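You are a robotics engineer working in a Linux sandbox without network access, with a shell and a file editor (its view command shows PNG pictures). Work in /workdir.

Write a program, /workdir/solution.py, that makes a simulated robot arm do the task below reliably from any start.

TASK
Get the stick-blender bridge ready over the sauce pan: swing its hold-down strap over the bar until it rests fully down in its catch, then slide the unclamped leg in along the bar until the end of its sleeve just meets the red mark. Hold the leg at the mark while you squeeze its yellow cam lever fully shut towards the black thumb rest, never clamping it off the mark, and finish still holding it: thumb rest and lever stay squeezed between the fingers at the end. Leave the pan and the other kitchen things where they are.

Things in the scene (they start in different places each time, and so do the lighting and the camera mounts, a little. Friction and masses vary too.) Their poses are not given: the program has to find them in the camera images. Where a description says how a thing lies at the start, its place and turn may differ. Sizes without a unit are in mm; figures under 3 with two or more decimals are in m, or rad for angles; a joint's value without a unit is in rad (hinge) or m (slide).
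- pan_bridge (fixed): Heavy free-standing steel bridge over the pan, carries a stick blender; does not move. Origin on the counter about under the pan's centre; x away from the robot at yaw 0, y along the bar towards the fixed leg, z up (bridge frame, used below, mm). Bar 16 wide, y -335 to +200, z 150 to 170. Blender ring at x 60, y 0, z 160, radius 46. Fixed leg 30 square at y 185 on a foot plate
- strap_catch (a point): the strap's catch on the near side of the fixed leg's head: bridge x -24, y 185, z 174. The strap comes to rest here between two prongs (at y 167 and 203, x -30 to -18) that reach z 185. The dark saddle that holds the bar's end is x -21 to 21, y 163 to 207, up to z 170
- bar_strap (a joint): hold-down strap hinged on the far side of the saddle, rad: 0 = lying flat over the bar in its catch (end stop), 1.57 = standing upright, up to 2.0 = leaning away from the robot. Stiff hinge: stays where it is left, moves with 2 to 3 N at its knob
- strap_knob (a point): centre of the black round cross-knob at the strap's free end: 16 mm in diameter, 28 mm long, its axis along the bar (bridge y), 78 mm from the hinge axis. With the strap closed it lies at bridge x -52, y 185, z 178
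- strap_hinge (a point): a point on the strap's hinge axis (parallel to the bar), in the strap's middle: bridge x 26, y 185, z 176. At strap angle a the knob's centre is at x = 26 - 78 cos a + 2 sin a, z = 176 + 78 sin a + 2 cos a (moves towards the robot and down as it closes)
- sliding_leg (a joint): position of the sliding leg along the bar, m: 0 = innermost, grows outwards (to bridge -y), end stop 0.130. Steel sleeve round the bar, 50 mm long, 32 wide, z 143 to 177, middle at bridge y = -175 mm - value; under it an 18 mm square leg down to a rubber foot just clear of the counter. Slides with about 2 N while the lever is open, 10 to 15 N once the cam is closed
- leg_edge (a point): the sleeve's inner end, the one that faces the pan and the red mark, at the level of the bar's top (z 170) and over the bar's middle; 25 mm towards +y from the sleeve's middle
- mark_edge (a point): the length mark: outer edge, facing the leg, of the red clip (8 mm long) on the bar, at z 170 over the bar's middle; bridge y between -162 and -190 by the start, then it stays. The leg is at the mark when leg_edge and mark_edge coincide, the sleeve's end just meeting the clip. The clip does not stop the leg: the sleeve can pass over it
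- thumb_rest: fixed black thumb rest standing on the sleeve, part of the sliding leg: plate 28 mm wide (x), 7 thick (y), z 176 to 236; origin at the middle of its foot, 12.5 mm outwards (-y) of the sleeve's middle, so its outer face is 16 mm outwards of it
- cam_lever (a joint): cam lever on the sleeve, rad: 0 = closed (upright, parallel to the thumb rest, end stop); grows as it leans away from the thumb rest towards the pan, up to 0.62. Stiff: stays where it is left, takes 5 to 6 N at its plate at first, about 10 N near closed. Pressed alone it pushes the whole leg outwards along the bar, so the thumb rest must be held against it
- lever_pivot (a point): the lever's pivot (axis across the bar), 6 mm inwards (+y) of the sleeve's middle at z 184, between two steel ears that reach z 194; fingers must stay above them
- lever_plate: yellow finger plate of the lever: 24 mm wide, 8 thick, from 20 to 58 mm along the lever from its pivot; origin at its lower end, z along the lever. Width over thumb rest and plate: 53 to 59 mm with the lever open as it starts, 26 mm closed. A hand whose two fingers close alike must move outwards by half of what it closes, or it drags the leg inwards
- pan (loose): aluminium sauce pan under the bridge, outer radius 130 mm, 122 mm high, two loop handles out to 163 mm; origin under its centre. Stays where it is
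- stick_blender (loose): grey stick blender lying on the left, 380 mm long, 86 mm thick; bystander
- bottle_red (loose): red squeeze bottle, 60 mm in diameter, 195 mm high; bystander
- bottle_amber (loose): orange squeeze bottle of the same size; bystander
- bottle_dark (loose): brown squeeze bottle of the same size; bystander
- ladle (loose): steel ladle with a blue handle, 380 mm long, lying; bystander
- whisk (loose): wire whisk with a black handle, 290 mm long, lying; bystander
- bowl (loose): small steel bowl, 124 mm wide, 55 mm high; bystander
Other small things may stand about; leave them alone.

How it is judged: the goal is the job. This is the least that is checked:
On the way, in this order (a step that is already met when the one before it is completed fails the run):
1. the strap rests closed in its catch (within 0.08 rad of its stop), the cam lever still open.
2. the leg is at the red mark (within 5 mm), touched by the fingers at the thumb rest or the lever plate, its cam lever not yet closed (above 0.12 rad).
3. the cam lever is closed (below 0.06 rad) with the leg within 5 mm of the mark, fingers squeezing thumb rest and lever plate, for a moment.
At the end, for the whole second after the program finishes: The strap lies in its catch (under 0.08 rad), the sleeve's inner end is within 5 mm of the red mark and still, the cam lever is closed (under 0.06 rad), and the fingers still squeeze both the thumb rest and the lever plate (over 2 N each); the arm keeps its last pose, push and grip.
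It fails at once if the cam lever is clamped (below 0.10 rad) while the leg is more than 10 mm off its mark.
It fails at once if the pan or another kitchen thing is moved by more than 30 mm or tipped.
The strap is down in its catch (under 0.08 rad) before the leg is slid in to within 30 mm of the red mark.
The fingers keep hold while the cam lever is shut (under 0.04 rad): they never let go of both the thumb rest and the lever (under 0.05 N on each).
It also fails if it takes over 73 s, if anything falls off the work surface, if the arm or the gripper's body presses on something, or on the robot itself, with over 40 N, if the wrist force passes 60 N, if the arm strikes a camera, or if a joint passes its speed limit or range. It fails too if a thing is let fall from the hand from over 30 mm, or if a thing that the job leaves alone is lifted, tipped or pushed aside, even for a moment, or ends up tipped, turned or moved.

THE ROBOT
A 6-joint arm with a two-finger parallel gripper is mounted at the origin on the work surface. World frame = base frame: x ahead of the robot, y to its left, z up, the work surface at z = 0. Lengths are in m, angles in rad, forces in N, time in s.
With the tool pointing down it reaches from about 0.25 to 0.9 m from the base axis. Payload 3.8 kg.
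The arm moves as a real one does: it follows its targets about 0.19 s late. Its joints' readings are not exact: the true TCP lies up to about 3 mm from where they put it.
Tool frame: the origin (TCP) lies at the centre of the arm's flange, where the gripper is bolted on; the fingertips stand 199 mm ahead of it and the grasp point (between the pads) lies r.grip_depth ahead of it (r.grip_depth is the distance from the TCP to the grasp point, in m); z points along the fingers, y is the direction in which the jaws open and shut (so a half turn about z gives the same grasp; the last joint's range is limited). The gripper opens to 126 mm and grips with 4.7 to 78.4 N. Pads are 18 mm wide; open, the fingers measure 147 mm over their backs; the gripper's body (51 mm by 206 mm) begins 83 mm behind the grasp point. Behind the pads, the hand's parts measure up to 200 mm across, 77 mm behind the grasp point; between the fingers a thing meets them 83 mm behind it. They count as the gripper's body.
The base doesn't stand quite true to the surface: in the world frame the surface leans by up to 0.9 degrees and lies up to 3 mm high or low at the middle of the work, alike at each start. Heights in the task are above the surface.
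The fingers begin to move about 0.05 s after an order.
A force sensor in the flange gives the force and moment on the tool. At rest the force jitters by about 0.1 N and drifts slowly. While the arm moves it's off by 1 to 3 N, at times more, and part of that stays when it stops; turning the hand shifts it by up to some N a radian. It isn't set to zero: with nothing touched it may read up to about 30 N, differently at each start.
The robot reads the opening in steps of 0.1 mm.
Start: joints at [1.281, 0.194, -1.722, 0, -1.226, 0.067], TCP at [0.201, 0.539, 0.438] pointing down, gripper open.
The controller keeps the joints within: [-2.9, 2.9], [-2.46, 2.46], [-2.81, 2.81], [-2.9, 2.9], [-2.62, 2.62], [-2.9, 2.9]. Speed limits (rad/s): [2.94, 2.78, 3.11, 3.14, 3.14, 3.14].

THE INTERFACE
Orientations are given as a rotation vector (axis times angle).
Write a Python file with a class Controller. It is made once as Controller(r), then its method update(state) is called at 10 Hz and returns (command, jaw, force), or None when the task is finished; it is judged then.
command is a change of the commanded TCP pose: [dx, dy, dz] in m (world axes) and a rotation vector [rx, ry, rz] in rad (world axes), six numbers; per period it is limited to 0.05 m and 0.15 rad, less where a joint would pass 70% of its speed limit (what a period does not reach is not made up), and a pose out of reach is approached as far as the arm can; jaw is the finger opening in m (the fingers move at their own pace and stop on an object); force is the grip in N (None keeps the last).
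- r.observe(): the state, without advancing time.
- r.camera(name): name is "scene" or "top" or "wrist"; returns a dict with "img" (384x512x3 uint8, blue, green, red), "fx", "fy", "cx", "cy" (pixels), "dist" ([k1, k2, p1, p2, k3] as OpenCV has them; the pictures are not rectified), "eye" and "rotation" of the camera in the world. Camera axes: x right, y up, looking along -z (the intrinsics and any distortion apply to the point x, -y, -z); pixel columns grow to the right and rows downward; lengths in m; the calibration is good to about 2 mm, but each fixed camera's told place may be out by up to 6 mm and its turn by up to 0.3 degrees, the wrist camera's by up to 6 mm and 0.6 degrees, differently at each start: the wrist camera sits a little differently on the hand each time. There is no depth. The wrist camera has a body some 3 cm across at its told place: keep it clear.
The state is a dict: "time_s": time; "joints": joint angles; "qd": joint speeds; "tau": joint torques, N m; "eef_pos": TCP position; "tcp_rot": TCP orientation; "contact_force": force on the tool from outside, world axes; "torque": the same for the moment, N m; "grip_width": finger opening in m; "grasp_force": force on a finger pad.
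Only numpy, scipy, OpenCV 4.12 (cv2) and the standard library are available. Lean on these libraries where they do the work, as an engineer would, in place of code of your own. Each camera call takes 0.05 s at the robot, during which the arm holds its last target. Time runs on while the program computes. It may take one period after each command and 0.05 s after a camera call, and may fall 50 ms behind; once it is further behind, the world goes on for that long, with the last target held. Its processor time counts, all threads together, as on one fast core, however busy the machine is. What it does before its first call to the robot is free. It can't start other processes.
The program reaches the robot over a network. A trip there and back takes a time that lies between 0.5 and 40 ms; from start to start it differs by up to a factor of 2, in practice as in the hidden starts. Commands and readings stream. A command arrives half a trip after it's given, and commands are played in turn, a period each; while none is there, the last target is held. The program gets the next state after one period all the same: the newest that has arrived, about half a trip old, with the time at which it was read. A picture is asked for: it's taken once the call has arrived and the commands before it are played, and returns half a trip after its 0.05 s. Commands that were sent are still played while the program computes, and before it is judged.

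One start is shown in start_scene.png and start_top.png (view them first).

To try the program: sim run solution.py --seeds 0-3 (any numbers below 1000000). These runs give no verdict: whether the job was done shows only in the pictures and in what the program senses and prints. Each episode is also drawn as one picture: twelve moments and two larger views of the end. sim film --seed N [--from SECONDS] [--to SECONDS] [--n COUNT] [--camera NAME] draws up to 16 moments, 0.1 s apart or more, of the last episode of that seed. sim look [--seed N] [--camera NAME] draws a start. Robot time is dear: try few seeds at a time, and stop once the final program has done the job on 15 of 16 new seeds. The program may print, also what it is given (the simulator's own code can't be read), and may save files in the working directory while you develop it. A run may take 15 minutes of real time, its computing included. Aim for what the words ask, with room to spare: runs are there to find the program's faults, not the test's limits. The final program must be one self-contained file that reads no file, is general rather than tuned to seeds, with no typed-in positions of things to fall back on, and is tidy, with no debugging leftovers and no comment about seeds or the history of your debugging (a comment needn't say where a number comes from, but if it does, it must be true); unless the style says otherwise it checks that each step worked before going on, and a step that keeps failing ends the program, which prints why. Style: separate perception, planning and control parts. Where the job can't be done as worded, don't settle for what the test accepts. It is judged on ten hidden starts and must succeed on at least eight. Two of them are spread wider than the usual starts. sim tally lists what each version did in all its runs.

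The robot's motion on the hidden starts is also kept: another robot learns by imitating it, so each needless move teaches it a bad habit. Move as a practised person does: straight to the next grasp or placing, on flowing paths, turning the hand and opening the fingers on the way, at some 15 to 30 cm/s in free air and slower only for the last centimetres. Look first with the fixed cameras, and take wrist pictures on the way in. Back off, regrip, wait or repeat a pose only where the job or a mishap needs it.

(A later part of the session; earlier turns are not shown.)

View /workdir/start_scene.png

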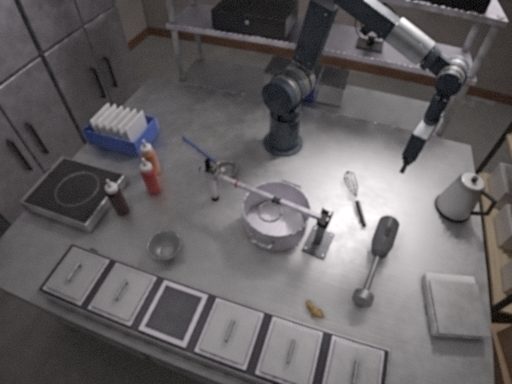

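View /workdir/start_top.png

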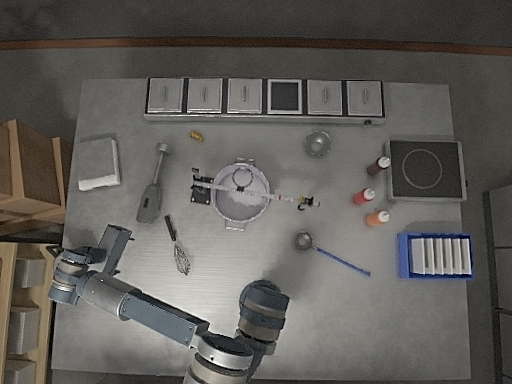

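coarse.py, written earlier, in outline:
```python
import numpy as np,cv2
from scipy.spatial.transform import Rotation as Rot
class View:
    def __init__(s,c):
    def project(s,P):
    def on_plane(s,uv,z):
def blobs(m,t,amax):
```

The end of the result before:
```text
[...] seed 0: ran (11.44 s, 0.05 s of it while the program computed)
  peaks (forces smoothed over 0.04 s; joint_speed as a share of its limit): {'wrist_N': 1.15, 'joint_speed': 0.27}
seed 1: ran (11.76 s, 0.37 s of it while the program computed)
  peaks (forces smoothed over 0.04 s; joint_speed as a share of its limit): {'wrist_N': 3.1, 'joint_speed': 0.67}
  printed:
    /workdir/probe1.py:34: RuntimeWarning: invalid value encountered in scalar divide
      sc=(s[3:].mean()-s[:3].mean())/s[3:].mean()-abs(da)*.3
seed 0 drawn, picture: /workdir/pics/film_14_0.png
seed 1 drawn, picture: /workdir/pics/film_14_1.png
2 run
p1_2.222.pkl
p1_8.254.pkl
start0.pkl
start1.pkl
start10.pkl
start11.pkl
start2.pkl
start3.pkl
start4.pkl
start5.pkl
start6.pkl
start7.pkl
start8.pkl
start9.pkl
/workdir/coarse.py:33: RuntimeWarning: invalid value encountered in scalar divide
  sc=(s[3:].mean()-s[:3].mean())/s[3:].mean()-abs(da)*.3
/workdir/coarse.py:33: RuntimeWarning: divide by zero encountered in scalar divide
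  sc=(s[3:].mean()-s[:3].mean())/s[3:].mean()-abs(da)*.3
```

```bash
cd /workdir; mv d/p1_8.254.pkl d/p1_0.pkl; rm d/p1_2.222.pkl; python3 -c "
import pickle,cv2,numpy as np
d=pickle.load(open('d/p1_0.pkl','rb'));P=d['pics'];print([p['tag'] for p in P])
I=[p['img'] for p in P][2:];I+=[I[0]*0]*(20-len(I))
cv2.imwrite('/tmp/a.png',np.vstack([np.hstack(I[i:i+4]) for i in range(0,16,4)]))
L={p['tag']:p['img'] for p in P}
g=lambda a:cv2.resize((255*(a[40:330,110:400]/255.)**.7).astype('u1'),None,fx=3,fy=3,interpolation=cv2.INTER_CUBIC)
cv2.imwrite('/tmp/b.png',np.vstack([np.hstack([g(L['a']),g(L['b'])]),np.hstack([g(L['d']),g(L['e'])])]))
for p in P: print(p['tag'],p['st0']['time_s'],p['st']['time_s'],p['eye'].round(4),p['st']['eef_pos'].round(4))
for s in d['log'][:40]: print(round(s['time_s'],3),s['eef_pos'].round(4),np.round(s.get('cmd',0),4),s['contact_force'].round(1),s['grip_width'])
"
```

View /tmp/a.png

View /tmp/b.png

```text
['start', 'am', 'am', 'am', 'am', 'am', 'a', 'bm', 'b', 'cm', 'c', 'dm', 'dm', 'dm', 'dm', 'dm', 'd', 'em', 'e']
start 0.0 0.1583 [0.2284 0.6086 0.4164] [0.2007 0.5384 0.4366]
am 0.6083 0.6583 [0.24   0.6017 0.4209] [0.2137 0.5288 0.4426]
am 1.0583 1.1083 [0.3003 0.5516 0.4397] [0.2646 0.4832 0.4627]
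am 1.5083 1.5583 [0.3818 0.4766 0.4628] [0.3312 0.4215 0.4855]
am 1.9583 2.0167 [0.4575 0.4    0.4872] [0.3958 0.364  0.511 ]
am 2.4167 2.4667 [0.5035 0.3519 0.5101] [0.4324 0.3336 0.53  ]
a 3.0667 3.1167 [0.5111 0.345  0.5101] [0.437  0.3306 0.53  ]
bm 3.7167 3.7667 [0.5112 0.3445 0.471 ] [0.4371 0.3302 0.487 ]
b 4.3667 4.4167 [0.5114 0.3447 0.4605] [0.4373 0.3304 0.4803]
cm 5.2167 5.275 [0.4353 0.3286 0.4696] [0.3568 0.3134 0.4897]
c 5.875 5.925 [0.4236 0.326  0.47  ] [0.3494 0.3117 0.4901]
dm 6.325 6.375 [0.4278 0.31   0.4705] [0.3565 0.2875 0.4906]
dm 6.775 6.825 [0.4581 0.2209 0.4728] [0.3888 0.192  0.493 ]
dm 7.225 7.2833 [0.4965 0.0929 0.4749] [0.4279 0.0593 0.4955]
dm 7.6833 7.7333 [ 0.5358 -0.0319  0.4789] [ 0.4659 -0.0592  0.4992]
dm 8.1333 8.1833 [ 0.5623 -0.1121  0.4808] [ 0.4905 -0.1308  0.5008]
d 8.7833 8.8333 [ 0.5696 -0.1239  0.4802] [ 0.4956 -0.1383  0.5001]
em 9.4333 9.4833 [ 0.5698 -0.1243  0.449 ] [ 0.4956 -0.1385  0.4657]
e 10.0833 10.1417 [ 0.5699 -0.1243  0.4405] [ 0.4957 -0.1385  0.4603]
0.0 [0.2007 0.5384 0.4366] [0.2025 0.5369 0.4373] [  8.3  15.5 -26. ] 0.126144
0.308 [0.2007 0.5384 0.4366] [0.2074 0.5326 0.4392] [  8.3  15.4 -26.1] 0.12128399999999999
0.408 [0.2008 0.5384 0.4366] [0.2151 0.5258 0.4422] [  7.4  15.4 -25.7] 0.101736
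0.508 [0.2034 0.5372 0.4374] [0.2253 0.5168 0.4462] [  6.9  16.2 -27. ] 0.079704
0.608 [0.2097 0.5326 0.4408] [0.2377 0.5059 0.4511] [  7.3  16.2 -26. ] 0.071172
0.758 [0.2218 0.5211 0.4461] [0.2518 0.4934 0.4566] [  6.4  15.  -25.8] 0.070092
0.858 [0.2308 0.5129 0.4495] [0.2673 0.4797 0.4627] [  8.6  14.4 -26.5] 0.06998399999999999
0.958 [0.2427 0.5024 0.454 ] [0.284  0.4651 0.4691] [  7.5  15.5 -27. ] 0.06998399999999999
1.058 [0.2569 0.4899 0.4596] [0.3013 0.4498 0.4759] [  8.4  16.5 -26.3] 0.06998399999999999
1.208 [0.278  0.4713 0.4681] [0.3189 0.4343 0.4828] [ 10.2  16.3 -26.7] 0.06998399999999999
1.308 [0.2911 0.4597 0.4731] [0.3366 0.4187 0.4897] [  7.4  16.4 -26.9] 0.06998399999999999
1.408 [0.3065 0.4455 0.4783] [0.3539 0.4034 0.4965] [  9.5  16.6 -26.9] 0.06998399999999999
1.508 [0.3229 0.4296 0.4831] [0.3705 0.3888 0.503 ] [ 11.1  15.4 -26.8] 0.06998399999999999
1.658 [0.3456 0.4084 0.4907] [0.3861 0.3751 0.509 ] [ 10.8  14.9 -26.2] 0.06998399999999999
1.758 [0.3588 0.3967 0.496 ] [0.4002 0.3626 0.5146] [ 10.1  15.2 -27.6] 0.06998399999999999
1.858 [0.3733 0.384  0.5018] [0.4126 0.3518 0.5194] [ 11.7  13.2 -26.6] 0.06998399999999999
1.958 [0.3879 0.3712 0.5076] [0.4228 0.3427 0.5234] [ 12.   12.9 -26.7] 0.06998399999999999
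2.117 [0.4063 0.3547 0.5165] [0.4305 0.3359 0.5264] [ 10.6  13.  -25.9] 0.06998399999999999
2.217 [0.4147 0.3476 0.5222] [0.4354 0.3316 0.5283] [  9.8  12.6 -26.6] 0.06998399999999999
2.317 [0.4228 0.3408 0.5274] [0.4371 0.3301 0.529 ] [ 11.3  13.7 -25.1] 0.06998399999999999
2.417 [0.4298 0.3355 0.5298] 0 [ 11.8  12.9 -26.1] 0.06998399999999999
2.567 [0.4354 0.3315 0.5299] 0 [ 12.1  12.6 -26. ] 0.06998399999999999
2.667 [0.4364 0.3308 0.5297] 0 [ 11.8  13.  -26.4] 0.06998399999999999
2.767 [0.4367 0.3308 0.5298] 0 [ 11.8  13.2 -26.6] 0.06998399999999999
2.867 [0.4367 0.3308 0.53  ] 0 [ 11.4  12.6 -26.3] 0.06998399999999999
2.967 [0.4368 0.3308 0.53  ] 0 [ 11.7  13.  -26.1] 0.06998399999999999
3.067 [0.437  0.3307 0.53  ] [0.4371 0.3301 0.5253] [ 12.   13.  -26.5] 0.06998399999999999
3.217 [0.4371 0.3306 0.53  ] [0.4371 0.3301 0.516 ] [ 12.1  12.7 -26.3] 0.06998399999999999
3.317 [0.4374 0.3305 0.5297] [0.4371 0.3301 0.504 ] [ 11.8  12.5 -26.2] 0.06998399999999999
3.417 [0.4381 0.3312 0.5262] [0.4371 0.3301 0.492 ] [ 11.1  12.8 -24.8] 0.06998399999999999
3.517 [0.438  0.331  0.5155] [0.4371 0.3301 0.4827] [ 12.1  13.3 -26.2] 0.06998399999999999
3.617 [0.4374 0.3305 0.5023] [0.4371 0.3301 0.479 ] [ 11.3  11.8 -27.4] 0.06998399999999999
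3.717 [0.4371 0.3303 0.4911] 0 [ 11.5  12.4 -26.9] 0.06998399999999999
3.867 [0.4372 0.3303 0.4823] 0 [ 11.6  12.5 -26.4] 0.06998399999999999
3.967 [0.4373 0.3304 0.4811] 0 [ 11.2  12.8 -26.1] 0.06998399999999999
4.067 [0.4374 0.3305 0.4809] 0 [ 11.3  13.3 -25.3] 0.06998399999999999
4.167 [0.4374 0.3305 0.4807] 0 [ 11.3  13.  -25.8] 0.06998399999999999
4.267 [0.4373 0.3304 0.4805] 0 [ 11.8  13.  -25.8] 0.06998399999999999
4.367 [0.4373 0.3304 0.4803] [0.4334 0.3293 0.4794] [ 11.6  13.1 -26.2] 0.06998399999999999
4.517 [0.4372 0.3303 0.4801] [0.4234 0.3272 0.4806] [ 11.6  12.9 -25.9] 0.06998399999999999
```

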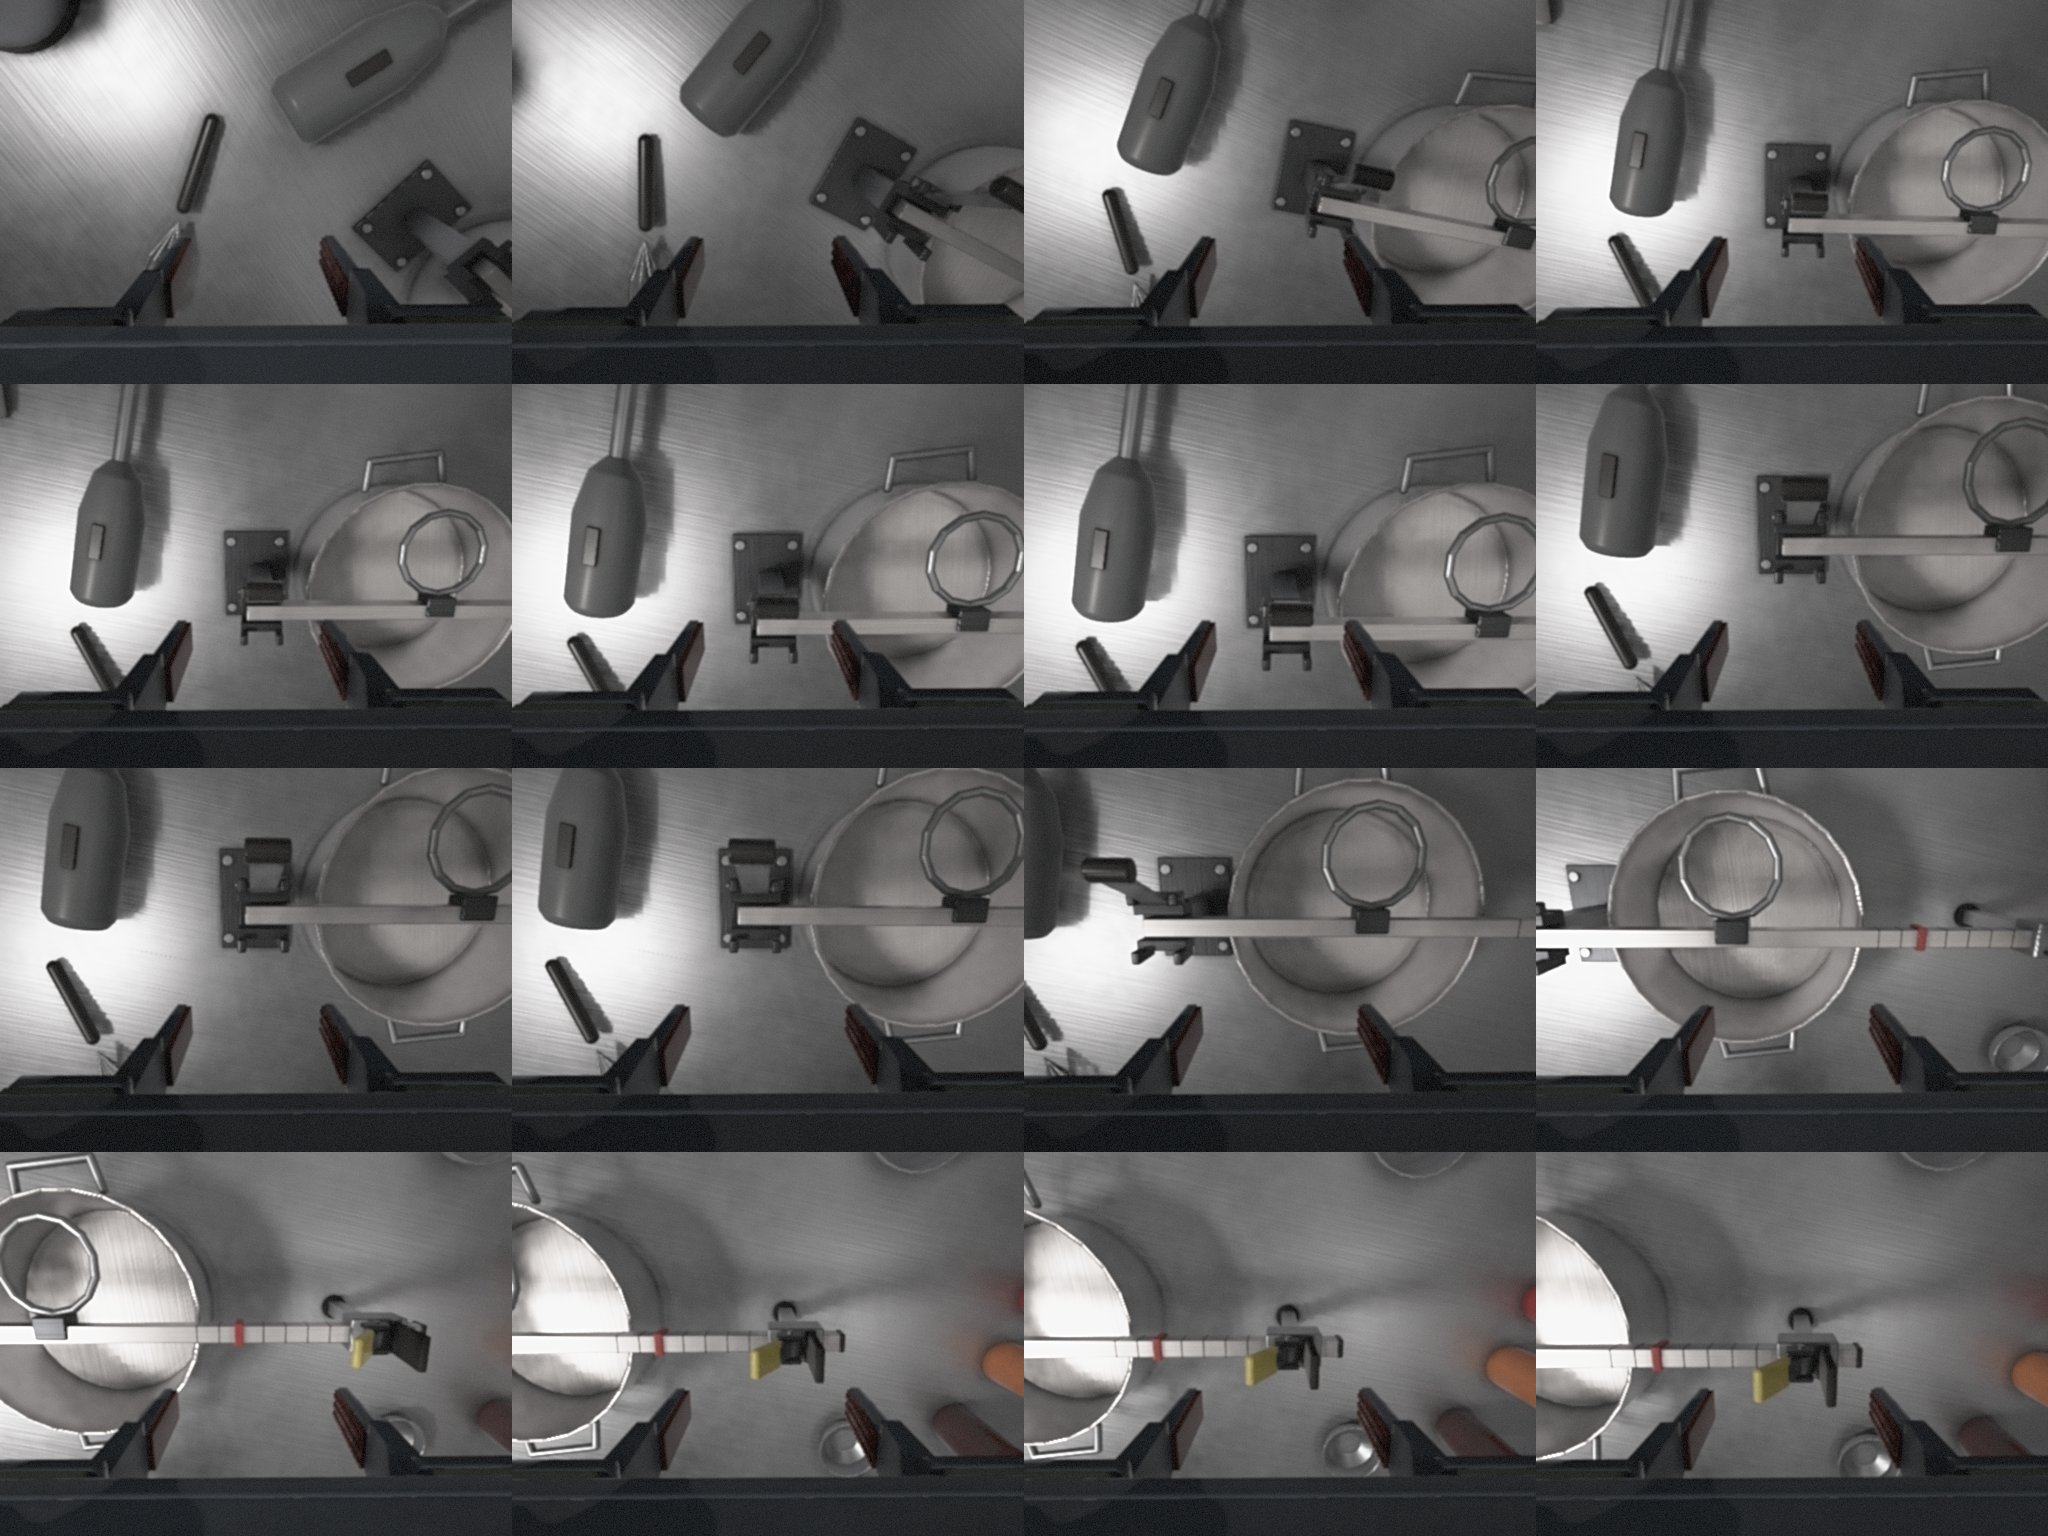

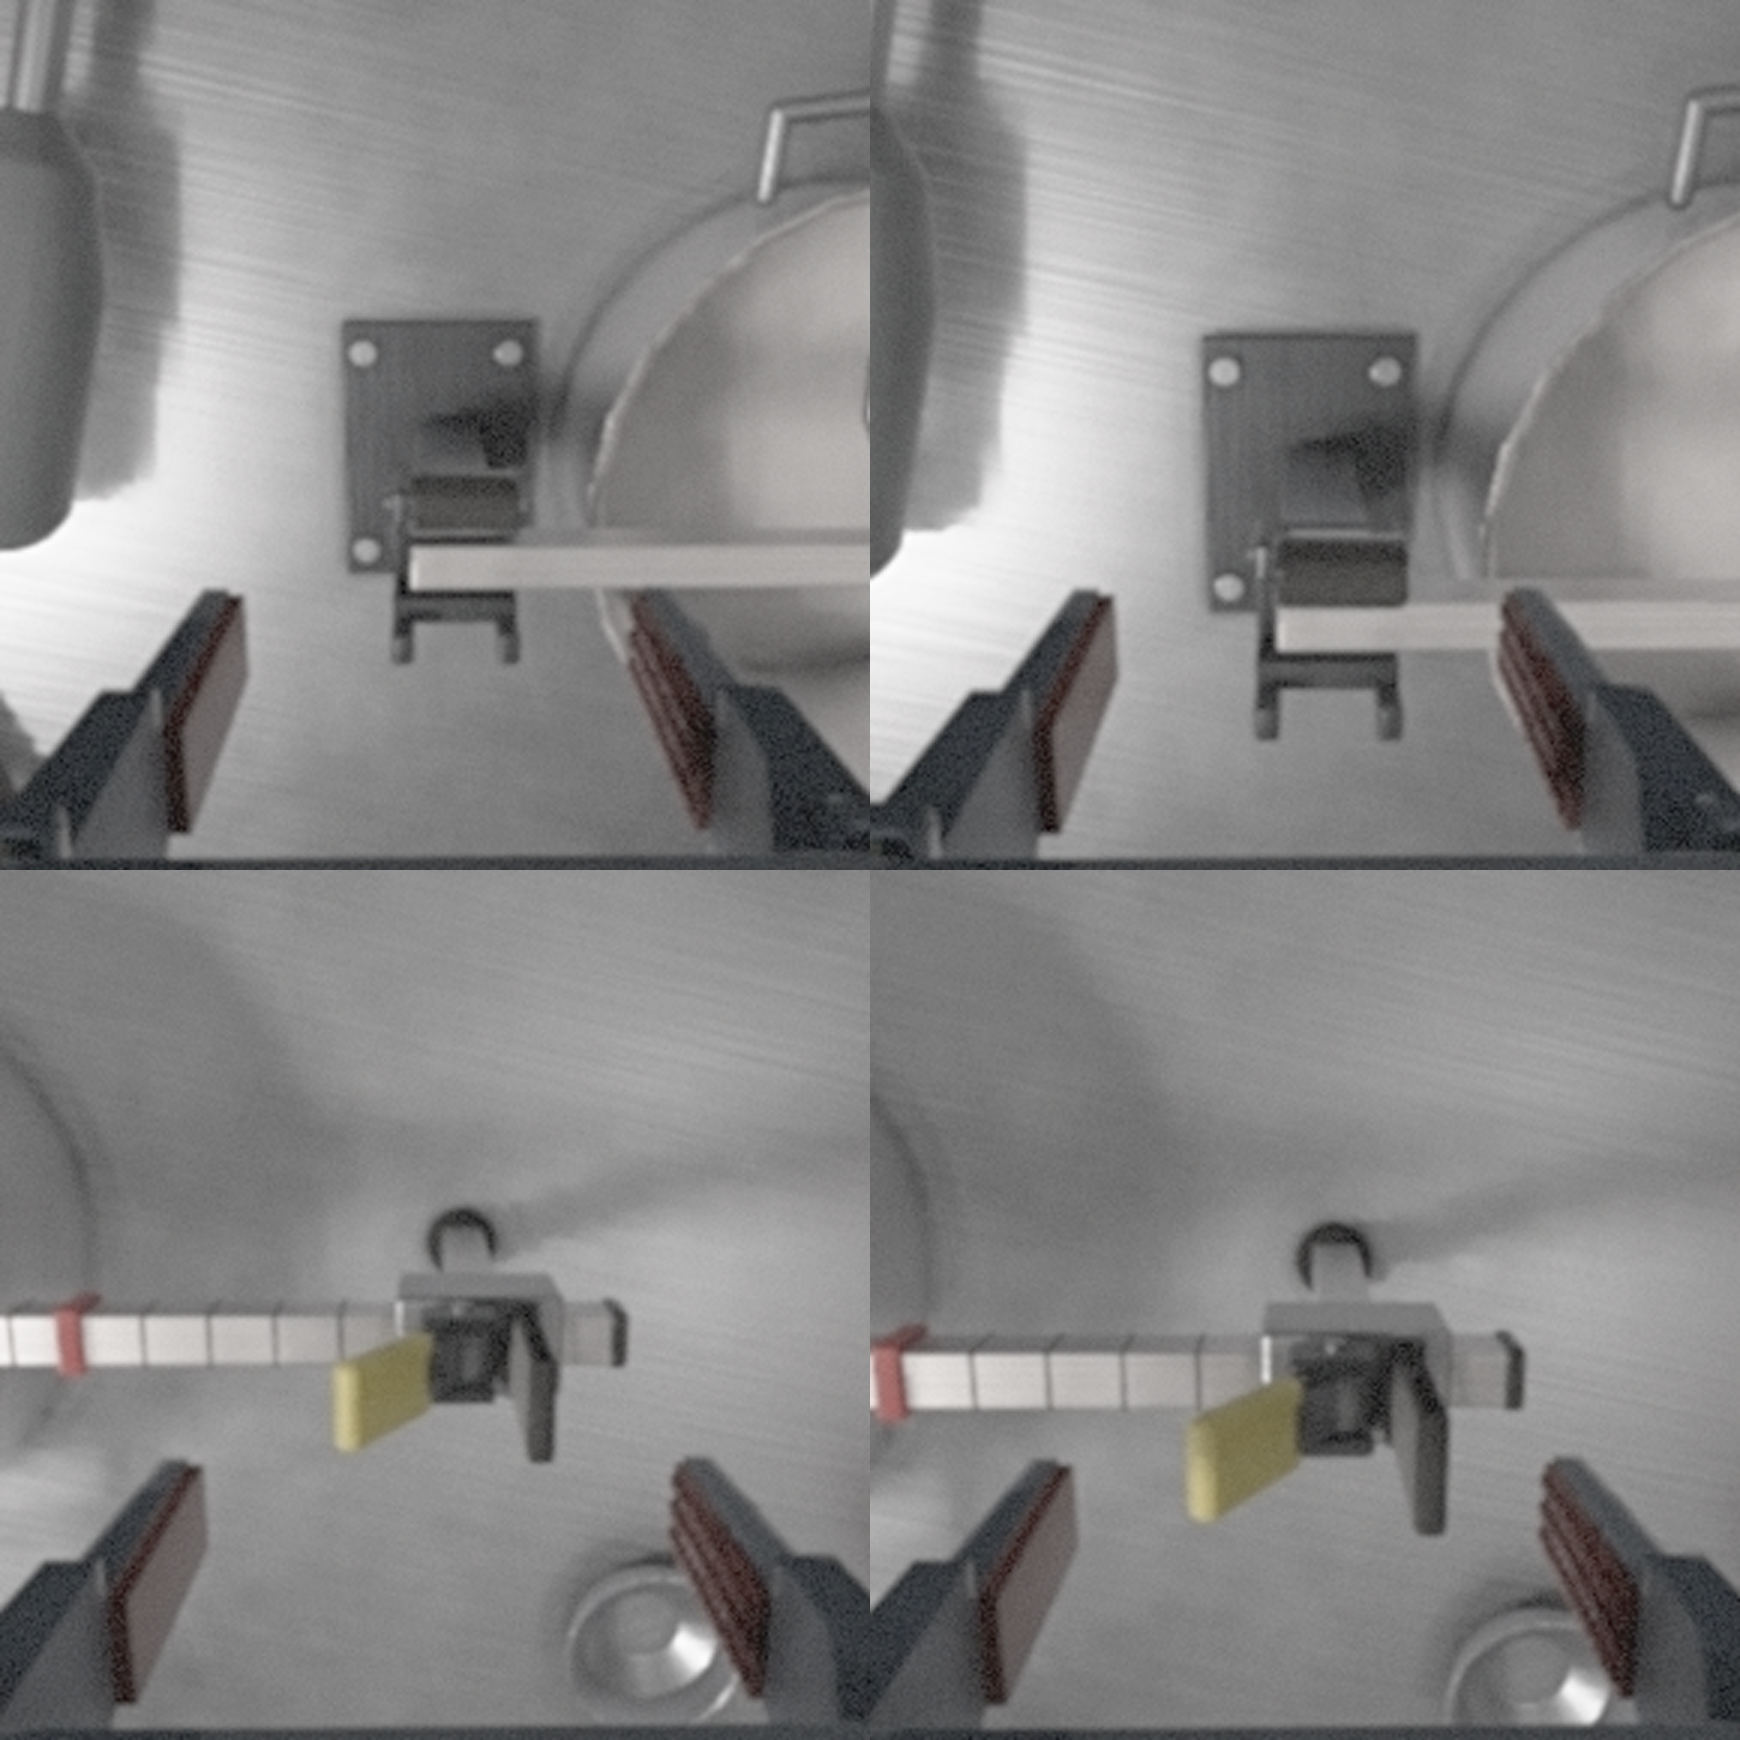

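```bash
cd /workdir; cat > /tmp/f.py <<'E'
import pickle,cv2,numpy as np,sys
sys.path.insert(0,'/workdir')
from coarse import *
rows=[]
for i in (0,1,2,6):
    d=pickle.load(open(f'd/start{i}.pkl','rb'));v=View(d['wrist']);Rt=Rot.from_rotvec(d['st']['tcp_rot']);w=d['st']['grip_width']
    Z=6;im=cv2.resize((255*(v.img/255.)**.6).astype('u1'),None,fx=Z,fy=Z,interpolation=cv2.INTER_CUBIC)
    for s in(-1,1):
        P=np.array([[.009,s*w/2,.146],[.009,s*w/2,.199],[-.009,s*w/2,.199],[-.009,s*w/2,.146]])
        uv=(v.project(Rt.apply(P)+d['st']['eef_pos'])+.5)*Z-.5
        cv2.polylines(im,[uv.round().astype('i4')],True,(0,255,0),1)
    rows.append(np.hstack([im[220*Z:335*Z,10*Z:165*Z],im[220*Z:335*Z,345*Z:500*Z]]))
cv2.imwrite('/tmp/a.png',np.vstack(rows[:3]))
E
python3 /tmp/f.py; python3 -c "
import pickle,cv2,numpy as np
d=pickle.load(open('d/p1_0.pkl','rb'));P=d['pics']
g=lambda a,x,y:cv2.resize((255*(a[y:y+150,x:x+190]/255.)**.55).astype('u1'),None,fx=5,fy=5,interpolation=cv2.INTER_CUBIC)
cv2.imwrite('/tmp/b.png',np.vstack([np.hstack([g(P[3]['img'],322,130),g(P[4]['img'],230,110)]),np.hstack([g(P[10]['img'],170,55),g(P[11]['img'],40,70)])]))
"
```

View /tmp/a.png

View /tmp/b.png

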